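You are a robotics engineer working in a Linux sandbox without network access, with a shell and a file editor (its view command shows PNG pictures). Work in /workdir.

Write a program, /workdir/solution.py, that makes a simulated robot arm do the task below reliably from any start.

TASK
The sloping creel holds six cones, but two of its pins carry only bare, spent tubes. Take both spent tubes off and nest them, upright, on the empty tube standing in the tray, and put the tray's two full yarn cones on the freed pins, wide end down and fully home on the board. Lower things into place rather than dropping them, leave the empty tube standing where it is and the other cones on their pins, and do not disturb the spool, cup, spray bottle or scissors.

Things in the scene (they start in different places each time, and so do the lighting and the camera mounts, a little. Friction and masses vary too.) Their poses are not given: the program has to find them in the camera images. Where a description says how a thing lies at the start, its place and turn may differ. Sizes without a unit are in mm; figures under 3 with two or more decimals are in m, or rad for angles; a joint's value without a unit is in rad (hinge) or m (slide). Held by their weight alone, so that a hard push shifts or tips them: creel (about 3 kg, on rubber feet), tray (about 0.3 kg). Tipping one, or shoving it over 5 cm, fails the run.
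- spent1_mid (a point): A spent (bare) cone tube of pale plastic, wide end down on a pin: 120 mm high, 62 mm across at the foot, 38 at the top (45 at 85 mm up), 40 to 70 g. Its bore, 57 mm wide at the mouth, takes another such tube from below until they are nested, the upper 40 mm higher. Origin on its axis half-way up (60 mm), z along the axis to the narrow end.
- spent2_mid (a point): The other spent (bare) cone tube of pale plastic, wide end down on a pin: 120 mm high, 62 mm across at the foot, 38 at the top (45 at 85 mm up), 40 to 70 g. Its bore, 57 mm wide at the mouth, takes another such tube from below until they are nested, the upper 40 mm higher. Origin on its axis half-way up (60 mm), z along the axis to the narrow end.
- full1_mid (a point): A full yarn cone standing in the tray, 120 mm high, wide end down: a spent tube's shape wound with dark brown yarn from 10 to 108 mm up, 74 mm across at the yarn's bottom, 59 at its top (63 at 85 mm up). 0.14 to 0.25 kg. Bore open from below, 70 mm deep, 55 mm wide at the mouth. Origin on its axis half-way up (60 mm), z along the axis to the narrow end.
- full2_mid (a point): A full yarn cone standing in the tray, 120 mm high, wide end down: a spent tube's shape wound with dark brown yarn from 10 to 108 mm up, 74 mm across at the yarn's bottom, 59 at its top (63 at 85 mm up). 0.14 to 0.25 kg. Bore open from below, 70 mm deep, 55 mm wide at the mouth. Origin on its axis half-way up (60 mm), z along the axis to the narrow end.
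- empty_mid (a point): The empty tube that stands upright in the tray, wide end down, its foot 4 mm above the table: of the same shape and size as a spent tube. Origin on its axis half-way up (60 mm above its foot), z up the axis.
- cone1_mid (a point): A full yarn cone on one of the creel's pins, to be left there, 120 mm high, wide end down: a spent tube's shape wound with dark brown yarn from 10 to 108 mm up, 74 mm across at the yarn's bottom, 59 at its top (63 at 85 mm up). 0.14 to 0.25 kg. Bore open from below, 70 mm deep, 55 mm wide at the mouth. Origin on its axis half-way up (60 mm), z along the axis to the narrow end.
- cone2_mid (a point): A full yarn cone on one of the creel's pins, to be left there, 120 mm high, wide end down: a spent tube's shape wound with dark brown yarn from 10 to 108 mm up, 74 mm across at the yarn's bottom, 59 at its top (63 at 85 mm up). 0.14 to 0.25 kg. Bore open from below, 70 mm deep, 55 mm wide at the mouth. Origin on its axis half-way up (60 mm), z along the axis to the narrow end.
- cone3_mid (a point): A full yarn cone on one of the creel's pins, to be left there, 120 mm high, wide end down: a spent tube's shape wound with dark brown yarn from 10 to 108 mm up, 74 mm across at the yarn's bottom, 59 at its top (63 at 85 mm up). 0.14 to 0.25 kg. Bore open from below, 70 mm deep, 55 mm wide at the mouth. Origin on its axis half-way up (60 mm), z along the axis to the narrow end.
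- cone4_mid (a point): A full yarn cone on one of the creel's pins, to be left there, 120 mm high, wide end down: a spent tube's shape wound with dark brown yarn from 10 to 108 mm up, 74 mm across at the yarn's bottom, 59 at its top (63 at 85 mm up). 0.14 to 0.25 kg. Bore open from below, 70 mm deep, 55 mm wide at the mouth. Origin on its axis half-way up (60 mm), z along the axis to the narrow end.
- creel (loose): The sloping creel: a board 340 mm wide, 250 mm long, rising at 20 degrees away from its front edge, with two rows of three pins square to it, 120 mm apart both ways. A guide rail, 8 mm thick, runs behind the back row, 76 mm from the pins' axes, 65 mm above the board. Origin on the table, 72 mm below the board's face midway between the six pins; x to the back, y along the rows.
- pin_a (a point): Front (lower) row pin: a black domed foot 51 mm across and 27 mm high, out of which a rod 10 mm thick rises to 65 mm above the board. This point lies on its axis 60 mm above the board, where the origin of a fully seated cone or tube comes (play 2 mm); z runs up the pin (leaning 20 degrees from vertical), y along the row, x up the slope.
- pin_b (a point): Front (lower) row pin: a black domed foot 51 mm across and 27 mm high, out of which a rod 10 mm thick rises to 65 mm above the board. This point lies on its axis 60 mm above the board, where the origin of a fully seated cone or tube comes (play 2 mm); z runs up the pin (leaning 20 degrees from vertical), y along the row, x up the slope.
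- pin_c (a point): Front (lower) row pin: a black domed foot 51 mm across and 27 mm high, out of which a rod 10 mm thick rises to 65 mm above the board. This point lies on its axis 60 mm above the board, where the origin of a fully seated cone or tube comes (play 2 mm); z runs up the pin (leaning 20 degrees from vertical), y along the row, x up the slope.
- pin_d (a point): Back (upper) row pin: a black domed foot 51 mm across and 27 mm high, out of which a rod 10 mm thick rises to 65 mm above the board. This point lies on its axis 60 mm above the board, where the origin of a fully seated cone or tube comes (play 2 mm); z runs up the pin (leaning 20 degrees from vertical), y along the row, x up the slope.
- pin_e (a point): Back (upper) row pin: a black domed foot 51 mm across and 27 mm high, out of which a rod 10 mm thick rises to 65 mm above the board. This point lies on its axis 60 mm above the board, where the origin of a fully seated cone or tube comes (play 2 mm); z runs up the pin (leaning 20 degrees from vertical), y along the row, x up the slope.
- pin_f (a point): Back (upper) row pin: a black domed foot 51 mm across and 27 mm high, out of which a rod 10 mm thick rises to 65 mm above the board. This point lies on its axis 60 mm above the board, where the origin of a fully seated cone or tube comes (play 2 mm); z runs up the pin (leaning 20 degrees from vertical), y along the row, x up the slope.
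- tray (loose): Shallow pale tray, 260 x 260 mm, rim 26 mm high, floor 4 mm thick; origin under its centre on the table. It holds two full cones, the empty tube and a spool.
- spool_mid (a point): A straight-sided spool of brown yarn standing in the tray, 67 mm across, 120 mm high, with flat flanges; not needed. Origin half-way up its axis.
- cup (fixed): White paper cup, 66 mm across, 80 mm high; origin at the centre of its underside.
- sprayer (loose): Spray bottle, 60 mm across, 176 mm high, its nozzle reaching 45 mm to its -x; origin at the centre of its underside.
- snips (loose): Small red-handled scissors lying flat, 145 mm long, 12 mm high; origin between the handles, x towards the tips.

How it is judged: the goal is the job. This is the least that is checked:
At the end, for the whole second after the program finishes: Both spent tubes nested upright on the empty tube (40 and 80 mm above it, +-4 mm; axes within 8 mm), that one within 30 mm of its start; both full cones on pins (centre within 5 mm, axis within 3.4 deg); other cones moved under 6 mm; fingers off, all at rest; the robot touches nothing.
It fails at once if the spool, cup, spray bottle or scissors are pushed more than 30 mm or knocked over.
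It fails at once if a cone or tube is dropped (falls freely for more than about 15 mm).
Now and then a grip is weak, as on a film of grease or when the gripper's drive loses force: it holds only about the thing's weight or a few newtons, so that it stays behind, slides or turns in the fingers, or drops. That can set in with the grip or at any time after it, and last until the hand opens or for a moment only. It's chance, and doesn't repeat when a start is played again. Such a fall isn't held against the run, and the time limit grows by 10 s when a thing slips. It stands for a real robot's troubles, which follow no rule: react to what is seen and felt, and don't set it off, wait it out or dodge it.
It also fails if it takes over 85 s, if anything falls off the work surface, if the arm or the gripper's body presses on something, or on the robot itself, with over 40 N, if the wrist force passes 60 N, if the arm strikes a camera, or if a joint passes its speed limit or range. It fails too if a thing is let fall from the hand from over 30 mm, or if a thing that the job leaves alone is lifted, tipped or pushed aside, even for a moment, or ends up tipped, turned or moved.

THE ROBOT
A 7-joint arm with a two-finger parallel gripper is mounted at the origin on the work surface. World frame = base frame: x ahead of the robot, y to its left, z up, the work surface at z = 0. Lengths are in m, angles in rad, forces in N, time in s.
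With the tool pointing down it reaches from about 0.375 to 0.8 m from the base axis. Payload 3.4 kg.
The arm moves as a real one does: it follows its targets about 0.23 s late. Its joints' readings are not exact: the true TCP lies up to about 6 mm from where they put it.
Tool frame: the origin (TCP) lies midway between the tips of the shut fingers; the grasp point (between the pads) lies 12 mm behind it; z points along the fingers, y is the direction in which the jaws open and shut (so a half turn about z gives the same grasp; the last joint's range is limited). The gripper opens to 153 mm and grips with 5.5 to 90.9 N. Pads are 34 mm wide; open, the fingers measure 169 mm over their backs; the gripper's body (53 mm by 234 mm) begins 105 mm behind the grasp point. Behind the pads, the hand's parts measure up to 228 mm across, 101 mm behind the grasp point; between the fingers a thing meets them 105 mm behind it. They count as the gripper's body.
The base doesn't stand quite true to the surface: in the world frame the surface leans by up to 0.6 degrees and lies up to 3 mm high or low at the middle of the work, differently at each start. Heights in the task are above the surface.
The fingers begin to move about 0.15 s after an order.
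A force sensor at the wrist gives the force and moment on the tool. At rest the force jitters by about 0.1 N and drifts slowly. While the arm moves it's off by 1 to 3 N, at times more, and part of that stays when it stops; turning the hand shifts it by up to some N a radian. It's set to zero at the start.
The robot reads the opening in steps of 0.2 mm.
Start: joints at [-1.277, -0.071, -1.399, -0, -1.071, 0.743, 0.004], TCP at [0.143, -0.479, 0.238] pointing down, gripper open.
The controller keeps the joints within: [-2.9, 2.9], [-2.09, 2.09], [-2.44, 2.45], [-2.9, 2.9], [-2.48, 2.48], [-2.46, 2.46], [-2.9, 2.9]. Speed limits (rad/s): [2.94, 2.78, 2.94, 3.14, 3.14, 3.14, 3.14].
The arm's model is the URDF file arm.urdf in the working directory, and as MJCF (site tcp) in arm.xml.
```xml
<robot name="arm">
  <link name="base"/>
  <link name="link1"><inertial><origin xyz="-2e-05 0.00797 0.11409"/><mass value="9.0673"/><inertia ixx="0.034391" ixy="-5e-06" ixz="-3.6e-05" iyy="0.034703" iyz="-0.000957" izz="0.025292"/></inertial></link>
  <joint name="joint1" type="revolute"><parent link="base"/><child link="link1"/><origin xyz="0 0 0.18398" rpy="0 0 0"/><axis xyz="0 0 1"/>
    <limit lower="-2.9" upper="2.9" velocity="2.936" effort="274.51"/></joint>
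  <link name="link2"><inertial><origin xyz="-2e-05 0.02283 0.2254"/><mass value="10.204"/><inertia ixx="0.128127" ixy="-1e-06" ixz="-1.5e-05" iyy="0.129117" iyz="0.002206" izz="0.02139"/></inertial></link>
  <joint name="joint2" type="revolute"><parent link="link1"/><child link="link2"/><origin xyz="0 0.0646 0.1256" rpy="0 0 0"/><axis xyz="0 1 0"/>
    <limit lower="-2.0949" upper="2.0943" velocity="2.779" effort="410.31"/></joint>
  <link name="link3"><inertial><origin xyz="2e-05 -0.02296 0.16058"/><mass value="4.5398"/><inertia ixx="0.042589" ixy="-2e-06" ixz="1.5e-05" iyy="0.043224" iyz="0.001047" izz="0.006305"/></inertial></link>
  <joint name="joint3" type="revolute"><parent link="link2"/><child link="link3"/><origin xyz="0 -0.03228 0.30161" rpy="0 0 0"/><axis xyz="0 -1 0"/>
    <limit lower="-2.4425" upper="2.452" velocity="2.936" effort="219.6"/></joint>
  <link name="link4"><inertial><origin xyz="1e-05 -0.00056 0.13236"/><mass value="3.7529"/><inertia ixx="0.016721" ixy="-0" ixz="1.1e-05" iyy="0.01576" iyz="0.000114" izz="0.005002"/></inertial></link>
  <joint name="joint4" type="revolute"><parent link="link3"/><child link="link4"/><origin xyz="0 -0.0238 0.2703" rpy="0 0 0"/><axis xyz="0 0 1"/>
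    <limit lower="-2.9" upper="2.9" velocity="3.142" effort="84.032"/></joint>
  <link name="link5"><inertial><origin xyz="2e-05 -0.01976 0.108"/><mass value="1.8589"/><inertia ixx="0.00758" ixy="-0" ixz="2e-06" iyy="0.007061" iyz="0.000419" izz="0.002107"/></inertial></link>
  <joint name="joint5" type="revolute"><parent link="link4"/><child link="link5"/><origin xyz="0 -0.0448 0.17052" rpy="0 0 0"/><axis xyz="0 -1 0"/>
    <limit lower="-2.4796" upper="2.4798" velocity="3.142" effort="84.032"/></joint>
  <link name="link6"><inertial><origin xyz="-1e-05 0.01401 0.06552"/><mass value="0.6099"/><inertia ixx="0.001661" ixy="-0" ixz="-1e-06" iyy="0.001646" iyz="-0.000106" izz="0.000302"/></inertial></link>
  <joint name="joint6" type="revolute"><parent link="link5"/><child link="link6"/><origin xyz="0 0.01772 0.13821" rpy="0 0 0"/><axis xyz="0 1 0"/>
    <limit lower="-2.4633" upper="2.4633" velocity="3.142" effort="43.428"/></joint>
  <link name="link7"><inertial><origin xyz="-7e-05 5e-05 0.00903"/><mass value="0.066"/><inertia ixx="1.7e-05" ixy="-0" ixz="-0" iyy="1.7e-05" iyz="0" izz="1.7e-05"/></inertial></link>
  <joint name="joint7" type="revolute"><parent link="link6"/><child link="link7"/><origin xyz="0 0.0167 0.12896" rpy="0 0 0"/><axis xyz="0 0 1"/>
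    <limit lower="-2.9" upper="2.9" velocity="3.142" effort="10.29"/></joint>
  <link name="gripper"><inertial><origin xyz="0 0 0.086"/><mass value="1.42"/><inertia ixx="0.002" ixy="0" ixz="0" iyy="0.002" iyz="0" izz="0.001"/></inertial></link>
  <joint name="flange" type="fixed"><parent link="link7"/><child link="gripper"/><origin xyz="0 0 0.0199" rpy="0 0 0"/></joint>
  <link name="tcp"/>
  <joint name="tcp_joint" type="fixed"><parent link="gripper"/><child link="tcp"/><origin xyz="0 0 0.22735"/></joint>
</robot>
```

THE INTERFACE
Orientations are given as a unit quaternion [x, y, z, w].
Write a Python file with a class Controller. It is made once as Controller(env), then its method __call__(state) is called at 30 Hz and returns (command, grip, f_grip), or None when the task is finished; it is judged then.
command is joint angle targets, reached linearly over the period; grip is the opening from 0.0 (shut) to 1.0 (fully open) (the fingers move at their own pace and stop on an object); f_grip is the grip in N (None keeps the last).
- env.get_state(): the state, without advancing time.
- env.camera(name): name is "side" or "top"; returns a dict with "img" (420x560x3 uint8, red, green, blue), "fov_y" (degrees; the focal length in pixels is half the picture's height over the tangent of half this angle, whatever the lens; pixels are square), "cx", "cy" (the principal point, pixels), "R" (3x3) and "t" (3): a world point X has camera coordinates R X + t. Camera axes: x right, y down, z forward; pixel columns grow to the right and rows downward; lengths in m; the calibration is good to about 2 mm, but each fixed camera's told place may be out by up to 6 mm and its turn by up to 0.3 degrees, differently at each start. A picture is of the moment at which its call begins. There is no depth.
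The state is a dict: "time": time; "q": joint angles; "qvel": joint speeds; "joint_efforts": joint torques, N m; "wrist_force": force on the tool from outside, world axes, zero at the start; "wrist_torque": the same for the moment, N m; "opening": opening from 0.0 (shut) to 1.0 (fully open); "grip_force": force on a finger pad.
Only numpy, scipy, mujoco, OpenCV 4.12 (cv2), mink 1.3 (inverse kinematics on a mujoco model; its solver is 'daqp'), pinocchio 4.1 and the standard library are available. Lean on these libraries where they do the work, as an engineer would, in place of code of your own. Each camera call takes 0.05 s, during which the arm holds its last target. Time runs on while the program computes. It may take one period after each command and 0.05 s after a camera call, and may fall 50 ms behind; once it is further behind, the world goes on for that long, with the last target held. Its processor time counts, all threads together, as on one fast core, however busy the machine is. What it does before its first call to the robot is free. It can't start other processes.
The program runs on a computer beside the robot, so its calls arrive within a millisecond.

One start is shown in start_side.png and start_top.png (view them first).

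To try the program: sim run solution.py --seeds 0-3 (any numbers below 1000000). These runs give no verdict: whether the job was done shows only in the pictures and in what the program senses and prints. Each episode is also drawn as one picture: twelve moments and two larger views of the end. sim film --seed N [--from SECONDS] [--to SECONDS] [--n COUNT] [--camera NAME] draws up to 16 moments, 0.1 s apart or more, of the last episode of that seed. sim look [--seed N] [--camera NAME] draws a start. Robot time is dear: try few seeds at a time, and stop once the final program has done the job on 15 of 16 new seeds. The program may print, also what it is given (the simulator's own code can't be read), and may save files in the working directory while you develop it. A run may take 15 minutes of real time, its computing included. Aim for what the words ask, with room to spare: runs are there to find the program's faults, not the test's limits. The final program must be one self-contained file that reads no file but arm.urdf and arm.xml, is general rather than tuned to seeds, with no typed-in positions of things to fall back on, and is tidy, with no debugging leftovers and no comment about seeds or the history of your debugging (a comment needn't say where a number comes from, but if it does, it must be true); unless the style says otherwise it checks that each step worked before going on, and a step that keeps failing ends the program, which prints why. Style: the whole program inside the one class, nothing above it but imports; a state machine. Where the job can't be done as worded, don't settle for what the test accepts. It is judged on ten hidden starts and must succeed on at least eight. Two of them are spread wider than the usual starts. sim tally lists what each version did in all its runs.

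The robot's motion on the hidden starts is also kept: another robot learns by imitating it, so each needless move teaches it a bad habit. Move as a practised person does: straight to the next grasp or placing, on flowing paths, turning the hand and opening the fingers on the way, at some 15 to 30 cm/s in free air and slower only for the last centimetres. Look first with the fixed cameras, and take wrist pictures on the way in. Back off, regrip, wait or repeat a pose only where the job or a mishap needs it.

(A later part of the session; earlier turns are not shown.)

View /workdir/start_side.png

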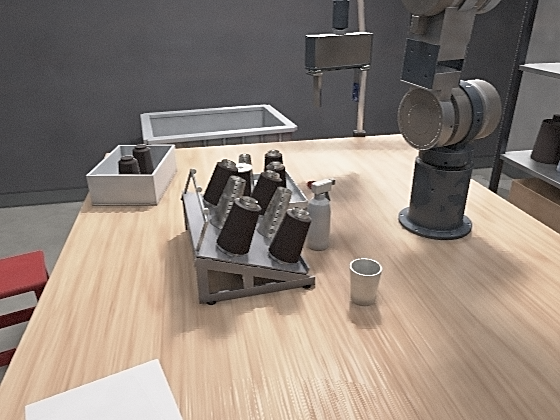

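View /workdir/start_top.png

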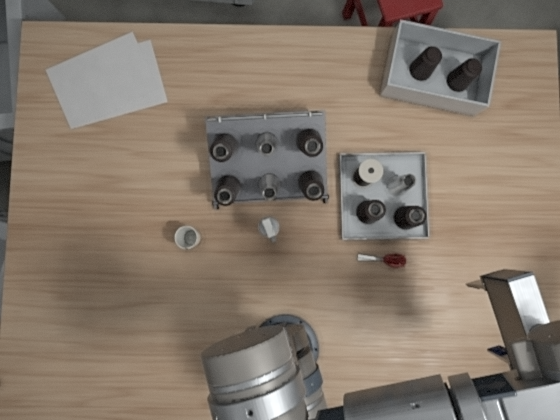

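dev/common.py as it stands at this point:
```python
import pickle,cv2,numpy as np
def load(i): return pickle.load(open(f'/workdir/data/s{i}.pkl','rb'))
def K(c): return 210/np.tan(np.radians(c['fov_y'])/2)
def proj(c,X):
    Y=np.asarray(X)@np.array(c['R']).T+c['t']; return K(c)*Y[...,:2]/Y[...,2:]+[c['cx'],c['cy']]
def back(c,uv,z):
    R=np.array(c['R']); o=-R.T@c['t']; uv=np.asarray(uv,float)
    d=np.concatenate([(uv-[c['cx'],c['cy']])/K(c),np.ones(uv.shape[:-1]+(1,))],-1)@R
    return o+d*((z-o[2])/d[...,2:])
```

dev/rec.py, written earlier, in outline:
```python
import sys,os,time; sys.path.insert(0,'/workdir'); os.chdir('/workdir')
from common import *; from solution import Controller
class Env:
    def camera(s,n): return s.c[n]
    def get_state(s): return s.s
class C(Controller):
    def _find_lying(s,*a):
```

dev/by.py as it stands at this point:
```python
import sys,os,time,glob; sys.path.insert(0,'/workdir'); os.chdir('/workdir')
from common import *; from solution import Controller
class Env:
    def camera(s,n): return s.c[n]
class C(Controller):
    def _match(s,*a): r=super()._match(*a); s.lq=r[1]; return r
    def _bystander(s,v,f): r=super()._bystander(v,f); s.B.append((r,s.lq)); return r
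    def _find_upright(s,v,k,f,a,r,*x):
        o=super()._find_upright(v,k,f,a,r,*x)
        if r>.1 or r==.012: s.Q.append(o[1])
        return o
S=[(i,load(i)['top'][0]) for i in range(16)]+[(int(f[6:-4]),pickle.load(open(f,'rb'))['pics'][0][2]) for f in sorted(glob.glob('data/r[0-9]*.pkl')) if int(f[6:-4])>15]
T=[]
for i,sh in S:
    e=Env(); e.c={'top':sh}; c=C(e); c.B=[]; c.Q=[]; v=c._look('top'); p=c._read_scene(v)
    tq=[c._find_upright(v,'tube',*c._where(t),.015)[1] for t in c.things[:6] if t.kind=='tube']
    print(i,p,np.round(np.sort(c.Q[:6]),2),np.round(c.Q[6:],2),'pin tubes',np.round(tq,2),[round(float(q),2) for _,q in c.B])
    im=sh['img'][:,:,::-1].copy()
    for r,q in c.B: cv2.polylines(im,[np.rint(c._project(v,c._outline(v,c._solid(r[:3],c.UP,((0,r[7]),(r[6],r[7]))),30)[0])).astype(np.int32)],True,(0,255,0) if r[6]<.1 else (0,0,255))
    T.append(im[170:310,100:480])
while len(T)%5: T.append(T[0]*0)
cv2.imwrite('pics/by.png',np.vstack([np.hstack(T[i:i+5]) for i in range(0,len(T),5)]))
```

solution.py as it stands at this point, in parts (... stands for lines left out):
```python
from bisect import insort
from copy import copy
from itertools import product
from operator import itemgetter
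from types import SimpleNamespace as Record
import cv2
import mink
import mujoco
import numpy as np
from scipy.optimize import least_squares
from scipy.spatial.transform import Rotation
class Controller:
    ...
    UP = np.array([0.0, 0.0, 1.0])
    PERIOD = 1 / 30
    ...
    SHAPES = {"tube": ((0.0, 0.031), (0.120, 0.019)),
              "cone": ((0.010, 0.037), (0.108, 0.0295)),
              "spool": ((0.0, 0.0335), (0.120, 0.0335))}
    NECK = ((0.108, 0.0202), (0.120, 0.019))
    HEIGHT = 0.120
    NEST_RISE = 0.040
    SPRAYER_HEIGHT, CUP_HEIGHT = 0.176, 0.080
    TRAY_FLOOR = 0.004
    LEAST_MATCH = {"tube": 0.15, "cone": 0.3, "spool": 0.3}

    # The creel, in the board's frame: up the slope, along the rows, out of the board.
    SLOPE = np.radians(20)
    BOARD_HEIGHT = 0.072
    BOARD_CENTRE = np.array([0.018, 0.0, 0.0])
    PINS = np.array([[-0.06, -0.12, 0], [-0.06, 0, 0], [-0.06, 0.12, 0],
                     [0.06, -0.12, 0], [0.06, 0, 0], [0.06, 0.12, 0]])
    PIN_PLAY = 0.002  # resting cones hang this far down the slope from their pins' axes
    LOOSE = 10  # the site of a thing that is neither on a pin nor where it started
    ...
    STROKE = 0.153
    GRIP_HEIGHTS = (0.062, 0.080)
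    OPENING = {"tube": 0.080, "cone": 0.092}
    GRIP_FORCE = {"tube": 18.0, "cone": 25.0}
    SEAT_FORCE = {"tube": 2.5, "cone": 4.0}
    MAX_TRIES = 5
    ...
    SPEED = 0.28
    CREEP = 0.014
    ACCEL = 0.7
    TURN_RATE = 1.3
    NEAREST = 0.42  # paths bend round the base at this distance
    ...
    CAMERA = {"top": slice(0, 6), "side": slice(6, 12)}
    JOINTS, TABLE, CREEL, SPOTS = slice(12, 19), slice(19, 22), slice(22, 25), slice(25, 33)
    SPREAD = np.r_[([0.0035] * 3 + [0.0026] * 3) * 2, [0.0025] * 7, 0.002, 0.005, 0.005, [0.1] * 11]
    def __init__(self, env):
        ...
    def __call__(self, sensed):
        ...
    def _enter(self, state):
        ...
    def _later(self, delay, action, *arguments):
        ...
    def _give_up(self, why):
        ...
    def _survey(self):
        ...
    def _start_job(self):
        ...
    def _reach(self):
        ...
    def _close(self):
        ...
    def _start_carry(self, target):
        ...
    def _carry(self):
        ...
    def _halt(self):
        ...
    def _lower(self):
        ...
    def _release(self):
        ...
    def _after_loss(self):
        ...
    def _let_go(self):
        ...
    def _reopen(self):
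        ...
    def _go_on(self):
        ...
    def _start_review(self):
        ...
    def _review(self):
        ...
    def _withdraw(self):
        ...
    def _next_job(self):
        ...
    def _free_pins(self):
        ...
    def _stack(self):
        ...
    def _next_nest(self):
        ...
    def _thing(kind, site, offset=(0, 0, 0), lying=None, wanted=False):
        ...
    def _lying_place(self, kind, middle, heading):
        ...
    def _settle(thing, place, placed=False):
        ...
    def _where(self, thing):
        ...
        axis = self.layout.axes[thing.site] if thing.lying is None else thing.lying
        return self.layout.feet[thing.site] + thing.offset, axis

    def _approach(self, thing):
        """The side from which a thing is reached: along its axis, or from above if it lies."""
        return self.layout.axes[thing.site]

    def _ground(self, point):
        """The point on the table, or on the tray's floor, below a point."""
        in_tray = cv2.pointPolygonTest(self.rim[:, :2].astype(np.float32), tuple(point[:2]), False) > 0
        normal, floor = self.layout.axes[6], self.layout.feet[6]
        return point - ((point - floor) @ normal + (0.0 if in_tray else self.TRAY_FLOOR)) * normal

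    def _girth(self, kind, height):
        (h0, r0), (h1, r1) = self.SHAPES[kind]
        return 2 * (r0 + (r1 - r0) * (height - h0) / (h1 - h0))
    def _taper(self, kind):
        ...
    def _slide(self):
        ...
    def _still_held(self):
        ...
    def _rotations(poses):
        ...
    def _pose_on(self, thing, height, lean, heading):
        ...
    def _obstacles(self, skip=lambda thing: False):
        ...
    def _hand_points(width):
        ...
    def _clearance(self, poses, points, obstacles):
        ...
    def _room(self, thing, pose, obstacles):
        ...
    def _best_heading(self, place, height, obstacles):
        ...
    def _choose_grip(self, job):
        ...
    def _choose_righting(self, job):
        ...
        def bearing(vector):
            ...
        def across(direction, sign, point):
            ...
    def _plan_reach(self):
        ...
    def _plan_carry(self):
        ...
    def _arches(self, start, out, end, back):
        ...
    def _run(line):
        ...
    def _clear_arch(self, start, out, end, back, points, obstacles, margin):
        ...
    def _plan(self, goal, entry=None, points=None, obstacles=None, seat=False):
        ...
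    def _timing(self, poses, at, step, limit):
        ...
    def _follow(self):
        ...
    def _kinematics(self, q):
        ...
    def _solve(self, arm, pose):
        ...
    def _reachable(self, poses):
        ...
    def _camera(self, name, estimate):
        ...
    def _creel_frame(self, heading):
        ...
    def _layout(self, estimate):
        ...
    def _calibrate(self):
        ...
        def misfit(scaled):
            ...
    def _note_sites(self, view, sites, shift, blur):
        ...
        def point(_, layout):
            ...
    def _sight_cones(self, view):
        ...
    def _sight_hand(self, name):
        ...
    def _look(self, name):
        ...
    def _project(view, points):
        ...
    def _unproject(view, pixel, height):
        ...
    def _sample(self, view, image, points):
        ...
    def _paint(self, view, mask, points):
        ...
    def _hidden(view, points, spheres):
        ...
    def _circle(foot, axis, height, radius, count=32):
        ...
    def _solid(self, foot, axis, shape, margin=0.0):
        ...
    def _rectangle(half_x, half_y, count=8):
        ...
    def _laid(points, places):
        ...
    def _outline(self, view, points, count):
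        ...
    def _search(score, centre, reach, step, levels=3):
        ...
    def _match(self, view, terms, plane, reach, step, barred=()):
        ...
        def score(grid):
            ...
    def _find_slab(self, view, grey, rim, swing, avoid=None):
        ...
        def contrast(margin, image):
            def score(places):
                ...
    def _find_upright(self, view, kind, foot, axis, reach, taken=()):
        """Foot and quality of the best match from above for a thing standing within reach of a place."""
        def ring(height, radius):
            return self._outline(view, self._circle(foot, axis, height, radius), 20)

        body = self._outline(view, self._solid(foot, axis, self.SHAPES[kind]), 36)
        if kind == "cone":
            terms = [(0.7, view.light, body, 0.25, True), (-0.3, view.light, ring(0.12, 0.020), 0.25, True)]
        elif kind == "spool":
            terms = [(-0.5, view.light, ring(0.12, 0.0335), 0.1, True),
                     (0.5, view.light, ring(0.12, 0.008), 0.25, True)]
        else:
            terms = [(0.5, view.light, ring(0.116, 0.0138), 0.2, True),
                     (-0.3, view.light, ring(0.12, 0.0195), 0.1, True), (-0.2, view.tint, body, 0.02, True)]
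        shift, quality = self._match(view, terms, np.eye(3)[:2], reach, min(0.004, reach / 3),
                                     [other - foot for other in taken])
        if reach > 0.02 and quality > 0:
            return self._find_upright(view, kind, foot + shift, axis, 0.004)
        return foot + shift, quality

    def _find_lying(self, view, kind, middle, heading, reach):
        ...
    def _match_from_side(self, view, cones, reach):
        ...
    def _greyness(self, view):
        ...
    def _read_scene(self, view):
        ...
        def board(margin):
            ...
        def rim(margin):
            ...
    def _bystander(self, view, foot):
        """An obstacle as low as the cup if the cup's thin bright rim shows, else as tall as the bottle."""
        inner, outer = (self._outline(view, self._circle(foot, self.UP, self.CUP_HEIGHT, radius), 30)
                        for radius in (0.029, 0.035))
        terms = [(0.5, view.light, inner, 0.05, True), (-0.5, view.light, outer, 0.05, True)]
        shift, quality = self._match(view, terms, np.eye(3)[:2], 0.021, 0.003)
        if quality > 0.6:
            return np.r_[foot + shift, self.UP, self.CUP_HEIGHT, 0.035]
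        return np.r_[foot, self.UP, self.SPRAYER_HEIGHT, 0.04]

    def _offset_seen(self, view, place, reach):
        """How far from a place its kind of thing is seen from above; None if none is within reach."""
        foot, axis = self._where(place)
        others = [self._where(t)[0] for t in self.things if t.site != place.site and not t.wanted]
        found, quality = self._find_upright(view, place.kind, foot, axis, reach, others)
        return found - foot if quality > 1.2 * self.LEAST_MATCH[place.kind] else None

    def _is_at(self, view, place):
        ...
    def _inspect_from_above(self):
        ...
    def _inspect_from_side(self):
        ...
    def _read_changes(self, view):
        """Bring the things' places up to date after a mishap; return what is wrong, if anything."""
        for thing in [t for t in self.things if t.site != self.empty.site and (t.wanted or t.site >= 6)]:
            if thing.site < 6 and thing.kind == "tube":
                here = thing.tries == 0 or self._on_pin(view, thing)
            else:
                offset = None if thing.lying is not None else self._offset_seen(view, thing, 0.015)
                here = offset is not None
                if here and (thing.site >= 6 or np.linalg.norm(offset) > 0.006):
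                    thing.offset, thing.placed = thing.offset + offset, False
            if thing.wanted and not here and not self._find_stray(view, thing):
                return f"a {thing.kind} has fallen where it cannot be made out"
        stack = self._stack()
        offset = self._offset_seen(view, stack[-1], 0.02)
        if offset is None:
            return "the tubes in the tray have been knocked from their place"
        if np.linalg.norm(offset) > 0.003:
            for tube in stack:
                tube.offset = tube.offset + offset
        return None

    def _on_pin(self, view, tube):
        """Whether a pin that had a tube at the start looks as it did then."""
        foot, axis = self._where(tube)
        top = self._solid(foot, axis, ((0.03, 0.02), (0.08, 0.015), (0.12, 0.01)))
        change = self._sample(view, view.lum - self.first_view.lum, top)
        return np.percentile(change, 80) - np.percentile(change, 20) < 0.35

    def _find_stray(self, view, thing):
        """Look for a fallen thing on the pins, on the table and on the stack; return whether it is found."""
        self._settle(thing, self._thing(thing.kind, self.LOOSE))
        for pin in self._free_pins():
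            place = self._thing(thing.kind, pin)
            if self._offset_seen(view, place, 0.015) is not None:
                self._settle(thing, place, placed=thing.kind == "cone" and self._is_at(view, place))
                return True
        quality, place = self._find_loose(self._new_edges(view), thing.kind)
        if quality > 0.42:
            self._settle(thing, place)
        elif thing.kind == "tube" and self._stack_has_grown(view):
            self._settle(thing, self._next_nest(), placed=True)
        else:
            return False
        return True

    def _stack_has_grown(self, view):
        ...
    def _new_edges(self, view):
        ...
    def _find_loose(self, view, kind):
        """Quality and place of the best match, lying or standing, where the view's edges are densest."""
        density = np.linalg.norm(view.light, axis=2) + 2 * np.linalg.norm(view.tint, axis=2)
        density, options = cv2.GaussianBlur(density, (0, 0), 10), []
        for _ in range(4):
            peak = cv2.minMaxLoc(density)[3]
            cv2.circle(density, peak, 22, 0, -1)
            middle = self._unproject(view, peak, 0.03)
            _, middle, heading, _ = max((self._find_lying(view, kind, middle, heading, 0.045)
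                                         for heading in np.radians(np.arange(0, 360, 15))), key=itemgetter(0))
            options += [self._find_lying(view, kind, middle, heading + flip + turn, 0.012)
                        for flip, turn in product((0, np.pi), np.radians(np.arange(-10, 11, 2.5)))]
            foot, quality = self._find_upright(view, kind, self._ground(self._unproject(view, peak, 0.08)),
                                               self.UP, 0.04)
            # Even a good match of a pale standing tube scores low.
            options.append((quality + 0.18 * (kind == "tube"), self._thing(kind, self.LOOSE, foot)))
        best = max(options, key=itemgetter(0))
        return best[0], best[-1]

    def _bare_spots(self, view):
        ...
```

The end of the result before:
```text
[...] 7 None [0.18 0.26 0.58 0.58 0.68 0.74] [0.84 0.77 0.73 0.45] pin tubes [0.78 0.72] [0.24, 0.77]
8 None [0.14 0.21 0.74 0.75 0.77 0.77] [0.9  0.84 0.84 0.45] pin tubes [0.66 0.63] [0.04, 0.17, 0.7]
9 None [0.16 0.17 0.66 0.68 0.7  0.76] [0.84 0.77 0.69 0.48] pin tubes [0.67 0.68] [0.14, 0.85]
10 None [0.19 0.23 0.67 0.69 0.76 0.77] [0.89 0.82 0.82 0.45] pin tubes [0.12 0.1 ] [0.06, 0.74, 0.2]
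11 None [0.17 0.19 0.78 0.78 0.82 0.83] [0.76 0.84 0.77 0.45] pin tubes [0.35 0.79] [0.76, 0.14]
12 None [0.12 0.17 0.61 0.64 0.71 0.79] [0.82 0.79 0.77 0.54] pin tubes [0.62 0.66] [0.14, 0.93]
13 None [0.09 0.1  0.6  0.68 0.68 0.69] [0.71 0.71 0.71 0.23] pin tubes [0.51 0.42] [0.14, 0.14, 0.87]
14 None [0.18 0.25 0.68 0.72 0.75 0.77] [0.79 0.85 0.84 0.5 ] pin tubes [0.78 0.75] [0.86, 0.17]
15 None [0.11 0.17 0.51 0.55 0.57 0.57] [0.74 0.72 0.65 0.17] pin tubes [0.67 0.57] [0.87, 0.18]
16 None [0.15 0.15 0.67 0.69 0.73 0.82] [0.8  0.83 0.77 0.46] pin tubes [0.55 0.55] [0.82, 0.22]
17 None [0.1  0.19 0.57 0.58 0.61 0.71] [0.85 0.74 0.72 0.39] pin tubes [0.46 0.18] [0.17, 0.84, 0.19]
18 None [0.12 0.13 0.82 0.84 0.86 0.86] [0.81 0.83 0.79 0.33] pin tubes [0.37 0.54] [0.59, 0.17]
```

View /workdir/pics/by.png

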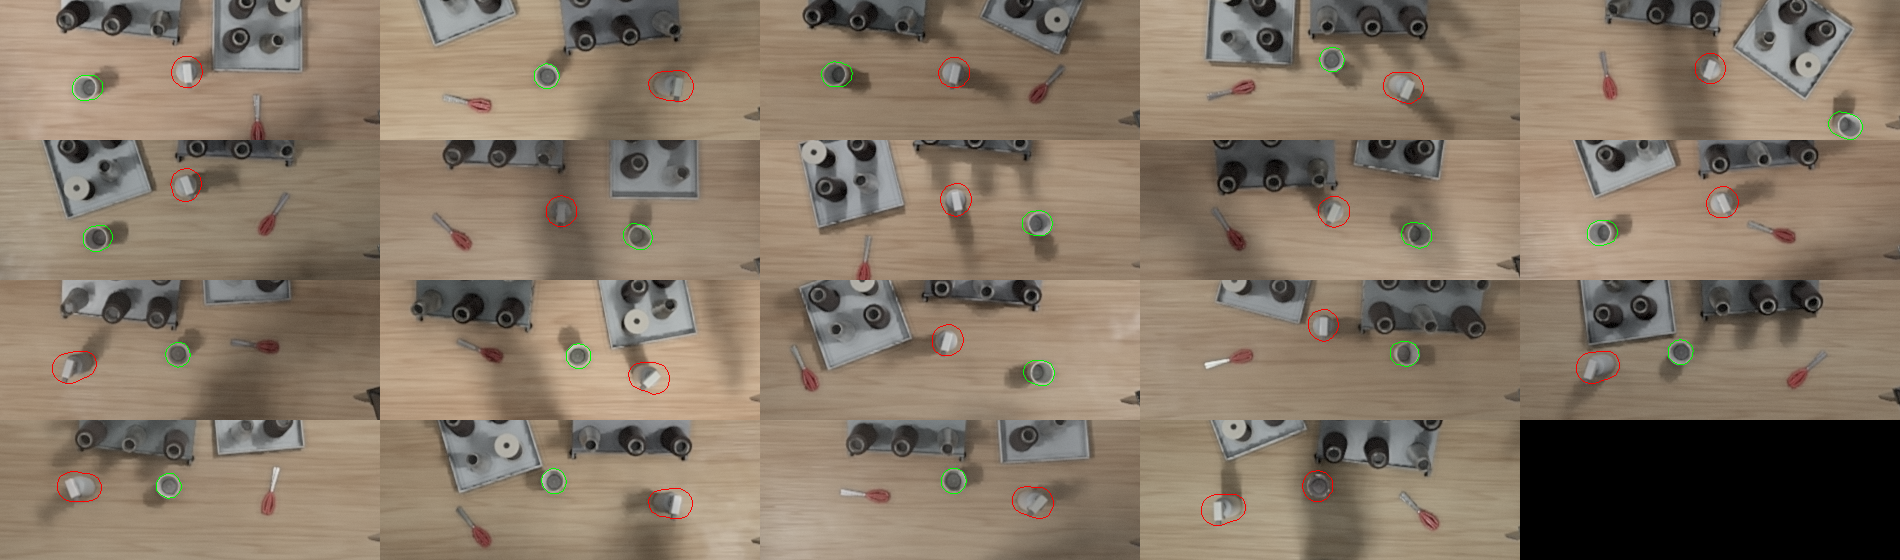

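```bash
cd /workdir/dev; sed -i 's/if quality > 0.6:/if quality > 0.45:/' ../solution.py; cat > tb.py <<'E'
import sys,os,time,glob; sys.path.insert(0,'/workdir'); os.chdir('/workdir')
from common import *; from solution import Controller
np.set_printoptions(precision=2,suppress=True,linewidth=220)
class Env:
    def camera(s,n): return s.c[n]
def scenes():
    S=[(i,load(i)['top'][0],load(i)['side'][0]) for i in range(16)]
    for f in sorted(glob.glob('data/r[0-9]*.pkl')):
        if int(f[6:-4])>15: p=pickle.load(open(f,'rb'))['pics']; S.append((int(f[6:-4]),p[0][2],p[1][2]))
    for i,t,s in S:
        e=Env(); e.c={'top':t,'side':s}; c=Controller(e); v=c._look('top'); p=c._read_scene(v)
        if p: print(i,p)
        c._sight_cones(c._look('side')); c._calibrate(); yield i,c,c._look('top'),c._look('side')
if __name__=='__main__':
  T=[]
  for i,c,v,w in scenes():
    f,a=c._where(c.empty); row=[]
    for view,im,N,Z in((v,c.shots['top']['img'][:,:,::-1].copy(),40,5),(v,cv2.cvtColor(np.clip((v.warm-np.percentile(v.warm,3))*900,0,255).astype(np.uint8),8),40,5),(w,c.shots['side']['img'][:,:,::-1].copy(),67,3)):
        o=np.rint(c._project(view,f+.075*a)).astype(int)-N//2; t=cv2.resize(im[o[1]:o[1]+N,o[0]:o[0]+N],None,fx=Z,fy=Z,interpolation=cv2.INTER_CUBIC)[:200,:200].copy()
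        for X in(c._outline(view,c._solid(f,a,c.SHAPES['tube']),24)[0],c._circle(f,a,.12,.019,10)):
            for u in c._project(view,X): cv2.circle(t,tuple(np.rint((u-o+.5)*Z-.5).astype(int)),1,(0,0,255),-1)
        row.append(t)
    cv2.putText(row[0],str(i),(3,18),0,.6,(0,255,255),2); T.append(np.hstack(row))
  while len(T)%3: T.append(T[0]*0)
  cv2.imwrite('pics/by.png',np.vstack([np.hstack(T[i:i+3]) for i in range(0,len(T),3)]))
E
python3 tb.py
```

View /workdir/pics/by.png

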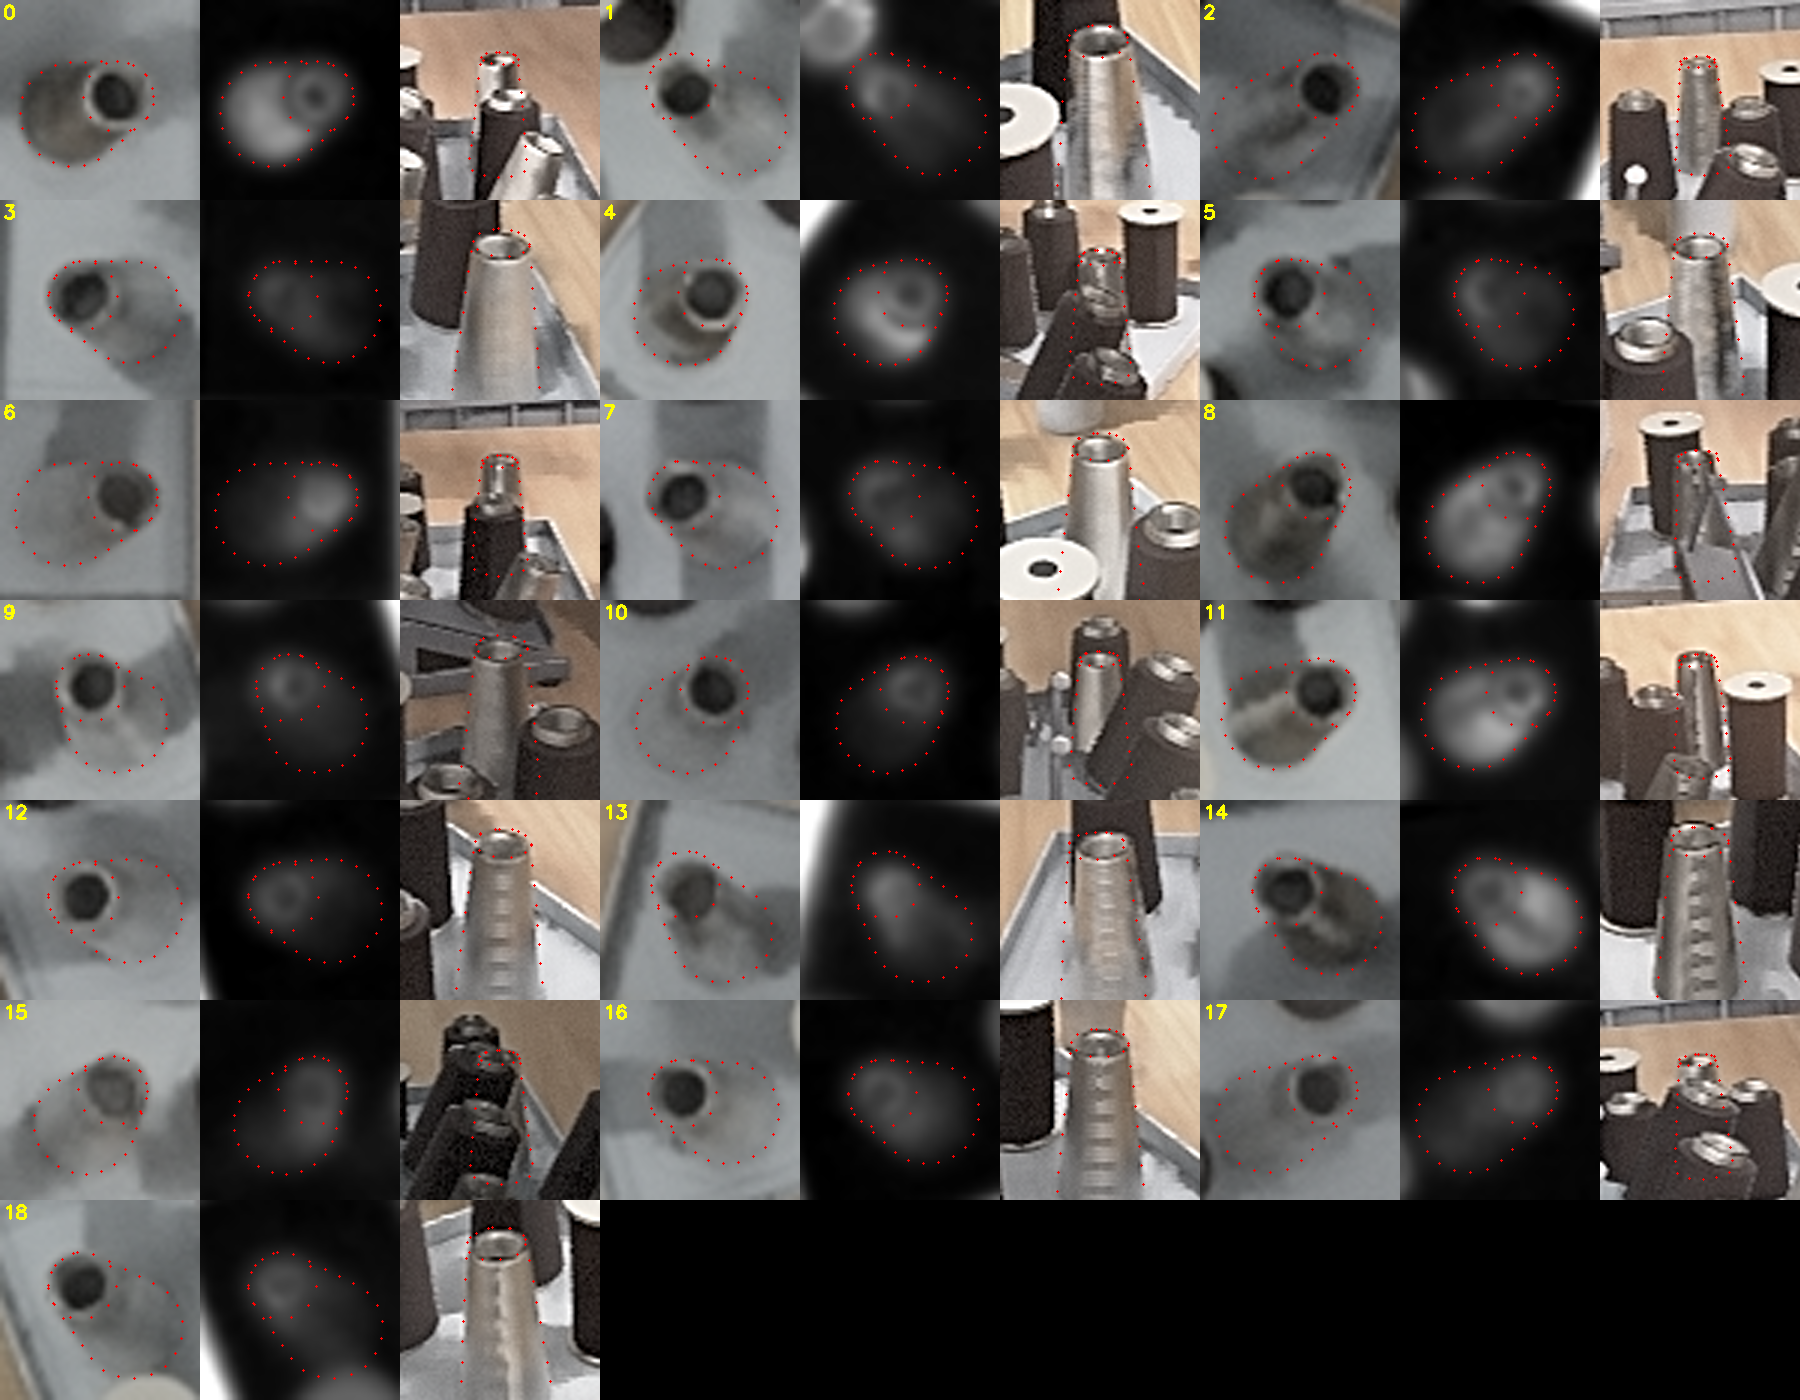

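```bash
cd /workdir/dev; cat > tb2.py <<'E'
from tb import *
SC=list(scenes())
def terms(c,v,f,a,W):
    ring=lambda h,r:c._outline(v,c._circle(f,a,h,r),20); body=c._outline(v,c._solid(f,a,c.SHAPES['tube']),36)
    T=[(W[0],v.light,ring(W[6],W[7]),W[1],True),(-W[2],v.light,ring(.12,.0195),.1,True),(-W[3],v.tint,body,W[4],True),(W[5],v.light,body,.08,False)]
    return T
for W in[(.5,.2,.3,.2,.02,0,.116,.0138),(.5,.1,.1,.4,.008,0,.116,.0138),(.5,.1,.1,.3,.006,.1,.116,.0138),(.55,.12,.1,.35,.006,0,.118,.0135),(.6,.12,0,.4,.006,0,.117,.0135)]:
    E=[];Q=[];F=[];D=[];PQ=[]
    for i,c,v,w in SC:
        for t in c.things[:6]:
            if t.kind=='tube':
                f,a=c._where(t); s,q=c._match(v,terms(c,v,f,a,W),np.eye(3)[:2],.012,.003); E.append(s[:2]); PQ.append(q)
        f,a=c._where(c.empty); s,q=c._match(v,terms(c,v,f,a,W),np.eye(3)[:2],.012,.003); Q.append(q); D.append(np.linalg.norm(s))
        m=c.rim.mean(0)*[1,1,0]+[0,0,f[2]]
        F.append(c._match(v,terms(c,v,m,a,W),np.eye(3)[:2],.112,.004,[c._where(t)[0]-m for t in c.things[6:]])[1])
    E=np.array(E)*1e3;Q=np.array(Q);F=np.array(F)
    print(W,'\n  pin err mean',E.mean(0),'sd',E.std(0),'max',abs(E).max(),'pinQ',np.sort(PQ)[:3],'\n  empty Q',np.sort(Q)[:4],'false',np.sort(F)[-3:],'margin',np.sort(Q-F)[:3],'moved',np.sort(D)[-3:]*1e3)
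E
python3 tb2.py
```

```text
(0.5, 0.2, 0.3, 0.2, 0.02, 0, 0.116, 0.0138) 
  pin err mean [0.54 0.18] sd [1.63 1.88] max 8.666666666666668 pinQ [0.1  0.12 0.19] 
  empty Q [0.17 0.23 0.27 0.31] false [0.14 0.16 0.17] margin [0.09 0.15 0.19] moved [0.47 0.75 1.89]
(0.5, 0.1, 0.1, 0.4, 0.008, 0, 0.116, 0.0138) 
  pin err mean [0.65 0.37] sd [1.87 1.4 ] max 9.66666666666667 pinQ [0.19 0.31 0.52] 
  empty Q [0.63 0.64 0.67 0.67] false [0.34 0.37 0.43] margin [0.32 0.33 0.37] moved [5.47 5.68 6.13]
(0.5, 0.1, 0.1, 0.3, 0.006, 0.1, 0.116, 0.0138) 
  pin err mean [0.72 0.41] sd [1.97 1.45] max 10.000000000000002 pinQ [0.26 0.39 0.56] 
  empty Q [0.66 0.66 0.7  0.7 ] false [0.38 0.4  0.43] margin [0.32 0.35 0.37] moved [2.24 5.47 5.68]
(0.55, 0.12, 0.1, 0.35, 0.006, 0, 0.118, 0.0135) 
  pin err mean [0.81 0.43] sd [1.9  1.58] max 9.66666666666667 pinQ [0.21 0.33 0.55] 
  empty Q [0.64 0.66 0.69 0.71] false [0.35 0.38 0.42] margin [0.34 0.38 0.4 ] moved [1.94 5.68 6.15]
(0.6, 0.12, 0, 0.4, 0.006, 0, 0.117, 0.0135) 
  pin err mean [0.91 0.5 ] sd [2.07 1.43] max 10.000000000000002 pinQ [0.27 0.4  0.61] 
  empty Q [0.78 0.81 0.84 0.86] false [0.45 0.47 0.52] margin [0.41 0.42 0.42] moved [4.24 5.09 5.68]
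```

```bash
cd /workdir/dev; cat > tb3.py <<'E'
from tb import *
SC=list(scenes())
def terms(c,v,f,a,W):
    ring=lambda h,r:c._outline(v,c._circle(f,a,h,r),20); body=c._outline(v,c._solid(f,a,c.SHAPES['tube']),36)
    return [(W[0],v.light,ring(W[6],W[7]),W[1],True),(-W[2],v.light,ring(.12,.0195),.1,True),(-W[3],v.tint,body,W[4],True),(W[5],v.light,body,.08,False)]
Ws=[(.5,.2,.3,.2,.02,0,.116,.0138),(.5,.1,.1,.4,.008,0,.116,.0138),(.6,.25,.1,.3,.012,0,.117,.0135),(1,.5,0,0,.012,0,.117,.0135)]
for i,c,v,w in SC:
    f,a=c._where(c.empty); out=[]
    for W in Ws: out.append(c._match(v,terms(c,v,f,a,W),np.eye(3)[:2],.012,.003)[0][:2]*1e3)
    pts,n=c._outline(w,c._solid(f,a,((.07,.024),(.12,.019))),60); k=abs(n[:,0])>.8
    g=np.arange(-16,17)*.0005; sl=np.einsum('spk,pk->sp',c._sample(w,w.light,pts[k]+(g[:,None]*w.across[0])[:,None]),n[k]); st=np.einsum('spk,pk->sp',c._sample(w,w.tint,pts[k]+(g[:,None]*w.across[0])[:,None]),n[k])
    sc=np.tanh(abs(sl)/.15).mean(1)+.5*np.tanh(abs(st)/.05).mean(1)
    print(i,*[np.round(o,1) for o in out],'side dx %.1f q %.2f'%(-g[sc.argmax()]*1e3,sc.max()),'y',round(f[1],2))
E
python3 tb3.py
```

```text
0 [0.3 0.3] [0.  0.3] [0.  0.3] [0.3 0.3] side dx -1.0 q 0.69 y -0.27
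1 [ 0.3 -0.7] [-4.3 -3.7] [-4.3 -2.3] [-4. -2.] side dx -3.0 q 1.10 y 0.33
2 [-0.3  0. ] [ 2.3 -2.3] [-0.3 -0.3] [-1.3 -1.3] side dx -1.0 q 0.97 y -0.35
3 [-0.3  0. ] [0.  0.3] [-0.3  0.3] [-0.3  0.7] side dx -0.0 q 0.83 y 0.28
4 [-0.3  0. ] [-0.3  0. ] [-0.3  0. ] [-0.3 -0.3] side dx -3.5 q 1.02 y -0.17
5 [0.  0.3] [0.  0.7] [0.7 0.7] [1. 1.] side dx 1.0 q 0.86 y 0.21
6 [0. 0.] [-0.3 -1. ] [-0.3 -0.7] [ 0.  -2.3] side dx -1.5 q 0.95 y -0.33
7 [0. 0.] [0.7 0.3] [-0.3  1. ] [-0.7  1.3] side dx -0.0 q 1.00 y 0.24
8 [0. 0.] [0. 0.] [0.3 0.3] [1.3 0.3] side dx 4.0 q 0.90 y -0.22
9 [ 0.  -0.3] [0.  0.3] [ 1.3 -0.7] [ 2. -1.] side dx 2.5 q 0.56 y 0.17
10 [-0.3  0.3] [-0.3  0. ] [0.  0.3] [0.3 0. ] side dx 1.0 q 1.08 y -0.16
11 [-0.3  0. ] [-0.3 -0.3] [ 0.  -0.3] [ 1.  -0.7] side dx 2.5 q 1.06 y -0.28
12 [0.  0.3] [0.  0.3] [0. 0.] [0. 0.] side dx 1.5 q 0.89 y 0.29
13 [ 1.3 -1.3] [-4.3 -3.3] [-4.7 -4. ] [-3.  -3.7] side dx -6.5 q 1.02 y 0.22
14 [0. 0.] [ 0.  -0.3] [0.7 0. ] [0.7 0. ] side dx 3.5 q 1.02 y 0.26
15 [0. 0.] [ 0.  -0.7] [ 0.3 -0.3] [ 1.  -0.3] side dx 3.0 q 0.74 y -0.16
16 [-0.3  0. ] [0.  0.7] [0.3 0.3] [0.7 0.7] side dx -0.5 q 1.02 y 0.26
17 [0.  0.3] [0. 0.] [0. 0.] [0.7 0. ] side dx 4.0 q 0.67 y -0.3
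18 [ 0.  -0.3] [4.3 4.3] [0.3 1. ] [1.  1.7] side dx -1.0 q 1.05 y 0.3
```

```bash
cd /workdir/dev; cat > tb4.py <<'E'
from tb import *
SC=list(scenes())
def terms(c,v,f,a,W):
    ring=lambda h,r:c._outline(v,c._circle(f,a,h,r),20); body=c._outline(v,c._solid(f,a,c.SHAPES['tube']),36)
    return [(W[0],v.light,ring(.117,.0125),W[3],True),(W[1],v.light,ring(.118,.0155),W[3],True),(-W[2],v.tint,body,W[4],True)]
R=[]
for W in[(.35,.3,.35,.25,.012),(.35,.35,.3,.2,.012),(.3,.3,.4,.2,.02),(.4,.25,.35,.15,.012),(.3,.4,.3,.3,.012)]:
    E=[];Q=[];F=[];D=[];PQ=[]
    for i,c,v,w in SC:
        for t in c.things[:6]:
            if t.kind=='tube':
                f,a=c._where(t); s,q=c._match(v,terms(c,v,f,a,W),np.eye(3)[:2],.012,.003); E.append(s[:2]); PQ.append(q)
        f,a=c._where(c.empty); s,q=c._match(v,terms(c,v,f,a,W),np.eye(3)[:2],.012,.003); Q.append(q); D.append(s[:2]*1e3)
        m=c.rim.mean(0)*[1,1,0]+[0,0,f[2]]
        F.append(c._match(v,terms(c,v,m,a,W),np.eye(3)[:2],.112,.004,[c._where(t)[0]-m for t in c.things[6:]])[1])
    E=np.array(E)*1e3;Q=np.array(Q);F=np.array(F);R.append(D)
    print(W,'\n  pin err mean',E.mean(0),'sorted',np.sort(np.linalg.norm(E,axis=1))[[19,-6,-4,-3,-2,-1]],'pinQ',np.sort(PQ)[:3],'\n  empty Q',np.sort(Q)[:4],'false',np.sort(F)[-3:],'margin',np.sort(Q-F)[:3])
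print(np.hstack(R).round(1))
E
python3 tb4.py
```

```text
(0.35, 0.3, 0.35, 0.25, 0.012) 
  pin err mean [0.41 0.36] sorted [ 1.05  1.7   1.8   1.94  2.69 11.63] pinQ [0.14 0.23 0.4 ] 
  empty Q [0.5  0.58 0.61 0.63] false [0.36 0.38 0.46] margin [0.26 0.29 0.3 ]
(0.35, 0.35, 0.3, 0.2, 0.012) 
  pin err mean [0.32 0.4 ] sorted [ 1.05  1.7   1.94  2.03  3.67 12.22] pinQ [0.2  0.27 0.46] 
  empty Q [0.56 0.64 0.67 0.7 ] false [0.42 0.43 0.51] margin [0.27 0.31 0.31]
(0.3, 0.3, 0.4, 0.2, 0.02) 
  pin err mean [0.39 0.42] sorted [ 1.05  1.7   1.94  2.03  3.35 12.37] pinQ [0.16 0.22 0.39] 
  empty Q [0.48 0.56 0.59 0.6 ] false [0.37 0.38 0.46] margin [0.21 0.26 0.27]
(0.4, 0.25, 0.35, 0.15, 0.012) 
  pin err mean [0.41 0.41] sorted [ 1.05  1.8   2.03  2.24  4.35 13.15] pinQ [0.23 0.3  0.52] 
  empty Q [0.62 0.7  0.73 0.74] false [0.44 0.45 0.53] margin [0.28 0.33 0.37]
(0.3, 0.4, 0.3, 0.3, 0.012) 
  pin err mean [0.3  0.37] sorted [ 1.05  1.7   2.11  2.13  2.67 11.63] pinQ [0.14 0.22 0.36] 
  empty Q [0.45 0.53 0.56 0.58] false [0.36 0.37 0.43] margin [0.25 0.25 0.27]
[[ 0.3  0.   0.3  0.   0.3  0.   0.3  0.3  0.7 -0.3]
 [-3.7 -2.  -3.7 -1.7 -3.7 -2.  -4.  -2.3 -3.3 -1.7]
 [-0.7 -1.3 -0.7 -1.3 -0.7 -1.3 -0.3 -1.3 -0.7 -2. ]
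 [ 0.   1.7  0.   1.7  0.   1.7  0.   1.7  0.   2. ]
 [-0.3 -1.  -0.3 -1.  -0.3 -1.  -0.7 -0.7 -0.3 -1. ]
 [ 1.7  1.   1.7  1.   1.7  1.   1.3  1.   1.7  1. ]
 [ 0.3 -2.   0.3 -2.   0.3 -2.   0.3 -2.   0.3 -2. ]
 [-0.7  1.7 -0.7  2.  -0.7  1.7 -0.7  2.  -1.   2. ]
 [ 1.3  0.3  1.7  0.3  1.7  0.3  1.3  0.3  1.7  0.3]
 [ 2.3 -0.7  2.3 -0.7  2.3 -0.7  2.3 -0.3  2.3 -0.7]
 [ 0.3  0.   0.3  0.   0.3  0.   0.3  0.3  0.7 -0.3]
 [ 0.7 -1.3  0.7 -1.3  0.7 -1.3  0.3 -1.3  0.7 -1.3]
 [ 0.3  0.3  0.3  0.3  0.3  0.3  0.3  0.3  0.3  0.7]
 [-3.7 -3.7 -3.7 -3.3 -4.  -3.3 -4.3 -3.7 -3.7 -3.3]
 [ 1.   0.3  1.   0.7  1.   0.3  1.   0.3  1.   0.7]
 [ 0.7 -0.7  0.7 -0.7  0.7 -0.7  0.3 -1.   0.7 -0.7]
 [ 0.3  1.3  0.7  1.3  0.7  1.3  0.7  1.   0.3  1.7]
 [ 0.3 -0.3  0.3 -0.3  0.3 -0.3  0.3  0.   0.3 -0.7]
 [ 1.   1.7  1.3  1.7  1.   1.7  1.   1.7  1.3  1.7]]
```

```bash
cd /workdir; python3 - <<'E'
s=open('solution.py').read()
def rep(a,b):
    global s
    assert s.count(a)>=1,a
    s=s.replace(a,b)
def block(start,end,new):
    global s
    a=s.index(start); b=s.index(end,a); s=s[:a]+new+s[b:]
rep('''            terms = [(0.5, view.light, ring(0.116, 0.0138), 0.2, True),
                     (-0.3, view.light, ring(0.12, 0.0195), 0.1, True), (-0.2, view.tint, body, 0.02, True)]
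''','''            # A tube's bore is dark; its body is warmer than tray and board but greyer than wood.
            on_wood = foot[2] < 0.02 and not self._in_tray(foot)
            terms = [(0.35, view.light, ring(0.117, 0.0125), 0.25, True),
                     (0.3, view.light, ring(0.118, 0.0155), 0.25, True),
                     (0.35, view.tint, body, 0.06, True) if on_wood else (-0.35, view.tint, body, 0.012, True)]
''')
rep('''    def _ground(self, point):
        """The point on the table, or on the tray's floor, below a point."""
        in_tray = cv2.pointPolygonTest(self.rim[:, :2].astype(np.float32), tuple(point[:2]), False) > 0
''','''    def _in_tray(self, point):
        return cv2.pointPolygonTest(self.rim[:, :2].astype(np.float32), tuple(point[:2]), False) > 0

    def _ground(self, point):
        """The point on the table, or on the tray's floor, below a point."""
''')
rep("0.0 if in_tray else","0.0 if self._in_tray(point) else")
rep('{"tube": 0.15, "cone": 0.3, "spool": 0.3}','{"tube": 0.22, "cone": 0.35, "spool": 0.35}')
rep("quality > 1.2 * self.LEAST","quality > self.LEAST")
block("            foot, quality = self._find_upright(view, kind, self._ground(self._unproject(view, peak, 0.08)),","        best = max(options",'''            foot = self._ground(self._unproject(view, peak, 0.08))
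            foot, quality = self._find_upright(view, kind, foot, self.UP, 0.04)
            options.append((quality, self._thing(kind, self.LOOSE, foot)))
''')
block("    def _on_pin(","    def _find_stray(",'''    def _pin_is_bare(self, view, pin):
        """Whether a pin's black foot shows, all round, against the board."""
        foot, axis = self.layout.feet[pin], self.layout.axes[pin]
        inner, outer = (self._sample(view, view.lum, self._circle(foot, axis, 0.004, r)) for r in (0.019, 0.032))
        return np.percentile(outer - inner, 20) > 0.25

''')
rep("here = thing.tries == 0 or self._on_pin(view, thing)","here = not self._pin_is_bare(view, thing.site)")
rep('''            if self._offset_seen(view, place, 0.015) is not None:
''','''            if not self._pin_is_bare(view, pin) and self._offset_seen(view, place, 0.015) is not None:
''')
open('solution.py','w').write(s)
E
cd dev; cat > pb.py <<'E'
from tb import *
def st(c,view,pin):
    foot, axis = c.layout.feet[pin], c.layout.axes[pin]
    inner, outer = (c._sample(view, view.lum, c._circle(foot, axis, 0.004, r)) for r in (0.019, 0.032))
    return np.percentile(outer - inner, 20)
A=[];B=[]
for i,c,v,w in scenes():
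    A+=[st(c,v,t.site) for t in c.things[:6] if t.kind=='tube']
    if os.path.exists(f'data/drop/r{i}.pkl'):
        c.env.c['top']=pickle.load(open(f'data/drop/r{i}.pkl','rb'))['pics'][-2][2]; v=c._look('top'); B.append(max(st(c,v,t.site) for t in c.things[:6] if t.kind=='tube'))
print('tube on',np.sort(A)[-6:],'bare',np.sort(B))
E
python3 pb.py; python3 rec.py; python3 - <<'E'
from rec import *
E
```

```text
tube on [-0.07 -0.05 -0.05 -0.    0.06  0.12] bare [0.01 0.09 0.26 0.29 0.31 0.35 0.38 0.54]
11
    peak lying 0.60 flipgap 0.13 upright 0.29
    peak lying 0.60 flipgap 0.13 upright 0.11
    peak lying 0.20 flipgap 0.04 upright 0.11
    peak lying 0.19 flipgap 0.02 upright 0.08
    None 10 False [ 0.49 -0.47  0.03] [ 0.13  0.99 -0.1 ] 0.43
    plan True [-50.   172.5   35.57] 0.05 [ 0.4  -0.55 -0.  ] 0.05
12
    peak lying 0.62 flipgap 0.07 upright 0.23
    peak lying 0.62 flipgap 0.07 upright 0.23
    peak lying 0.62 flipgap 0.07 upright 0.22
    peak lying 0.20 flipgap 0.01 upright 0.07
    None 10 False [ 0.43 -0.02  0.03] [ 0.13 -0.99 -0.1 ] 0.50
    plan False [ 90.  187.5   0. ] 0.09 [0.   0.   0.04] 0.01
13
    peak lying 0.69 flipgap 0.12 upright 0.30
    peak lying 0.69 flipgap 0.13 upright 0.30
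    peak lying 0.69 flipgap 0.12 upright 0.24
    peak lying 0.69 flipgap 0.13 upright 0.30
    None 10 False [ 0.82 -0.1   0.03] [-0.76  0.64 -0.1 ] 0.55
    plan True [-50.   230.   132.97] 0.07 [ 0.5   0.46 -0.  ] 0.08
14
    None 2 False [0. 0. 0.] None 0.03
    plan True [0.   5.12 5.12] 0.062 [0.01 0.02 0.04] 0.02
15
    peak lying 0.45 flipgap 0.02 upright 0.28
    peak lying 0.45 flipgap 0.02 upright 0.25
    peak lying 0.35 flipgap 0.02 upright 0.15
    peak lying 0.45 flipgap 0.02 upright 0.25
    None 10 False [ 0.48 -0.11  0.03] [ 0.09  0.99 -0.08] 0.34
    plan True [-90.   175.   -42.93] 0.07 [ 0.49 -0.38  0.03] 0.08
16
    peak lying 0.71 flipgap 0.18 upright 0.20
    peak lying 0.71 flipgap 0.18 upright 0.20
    peak lying 0.63 flipgap 0.14 upright 0.08
    peak lying 0.35 flipgap 0.02 upright 0.11
    None 10 False [0.54 0.11 0.04] [-1.    0.   -0.08] 0.32
    plan False [90. 90.  0.] 0.09 [ 0. -0.  0.] 0.01
17
    None 7 False [0.01 0.01 0.  ] None 0.03
    plan True [ 0.   -1.79 -1.79] 0.062 [ 0. -0.  0.] 0.01
18
    peak lying 0.79 flipgap 0.19 upright 0.21
    peak lying 0.79 flipgap 0.19 upright 0.20
    peak lying 0.18 flipgap 0.01 upright 0.12
    peak lying 0.23 flipgap 0.02 upright 0.12
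    None 10 False [0.44 0.16 0.04] [-1.    0.04 -0.08] 0.34
    plan True [-90.   267.5   43.02] 0.07 [0.41 0.47 0.04] 0.06
Traceback (most recent call last):
  File "<stdin>", line 1, in <module>
  File "/workdir/dev/rec.py", line 2, in <module>
    from common import *; from solution import Controller
    ^^^^^^^^^^^^^^^^^^^^
ModuleNotFoundError: No module named 'common'
```

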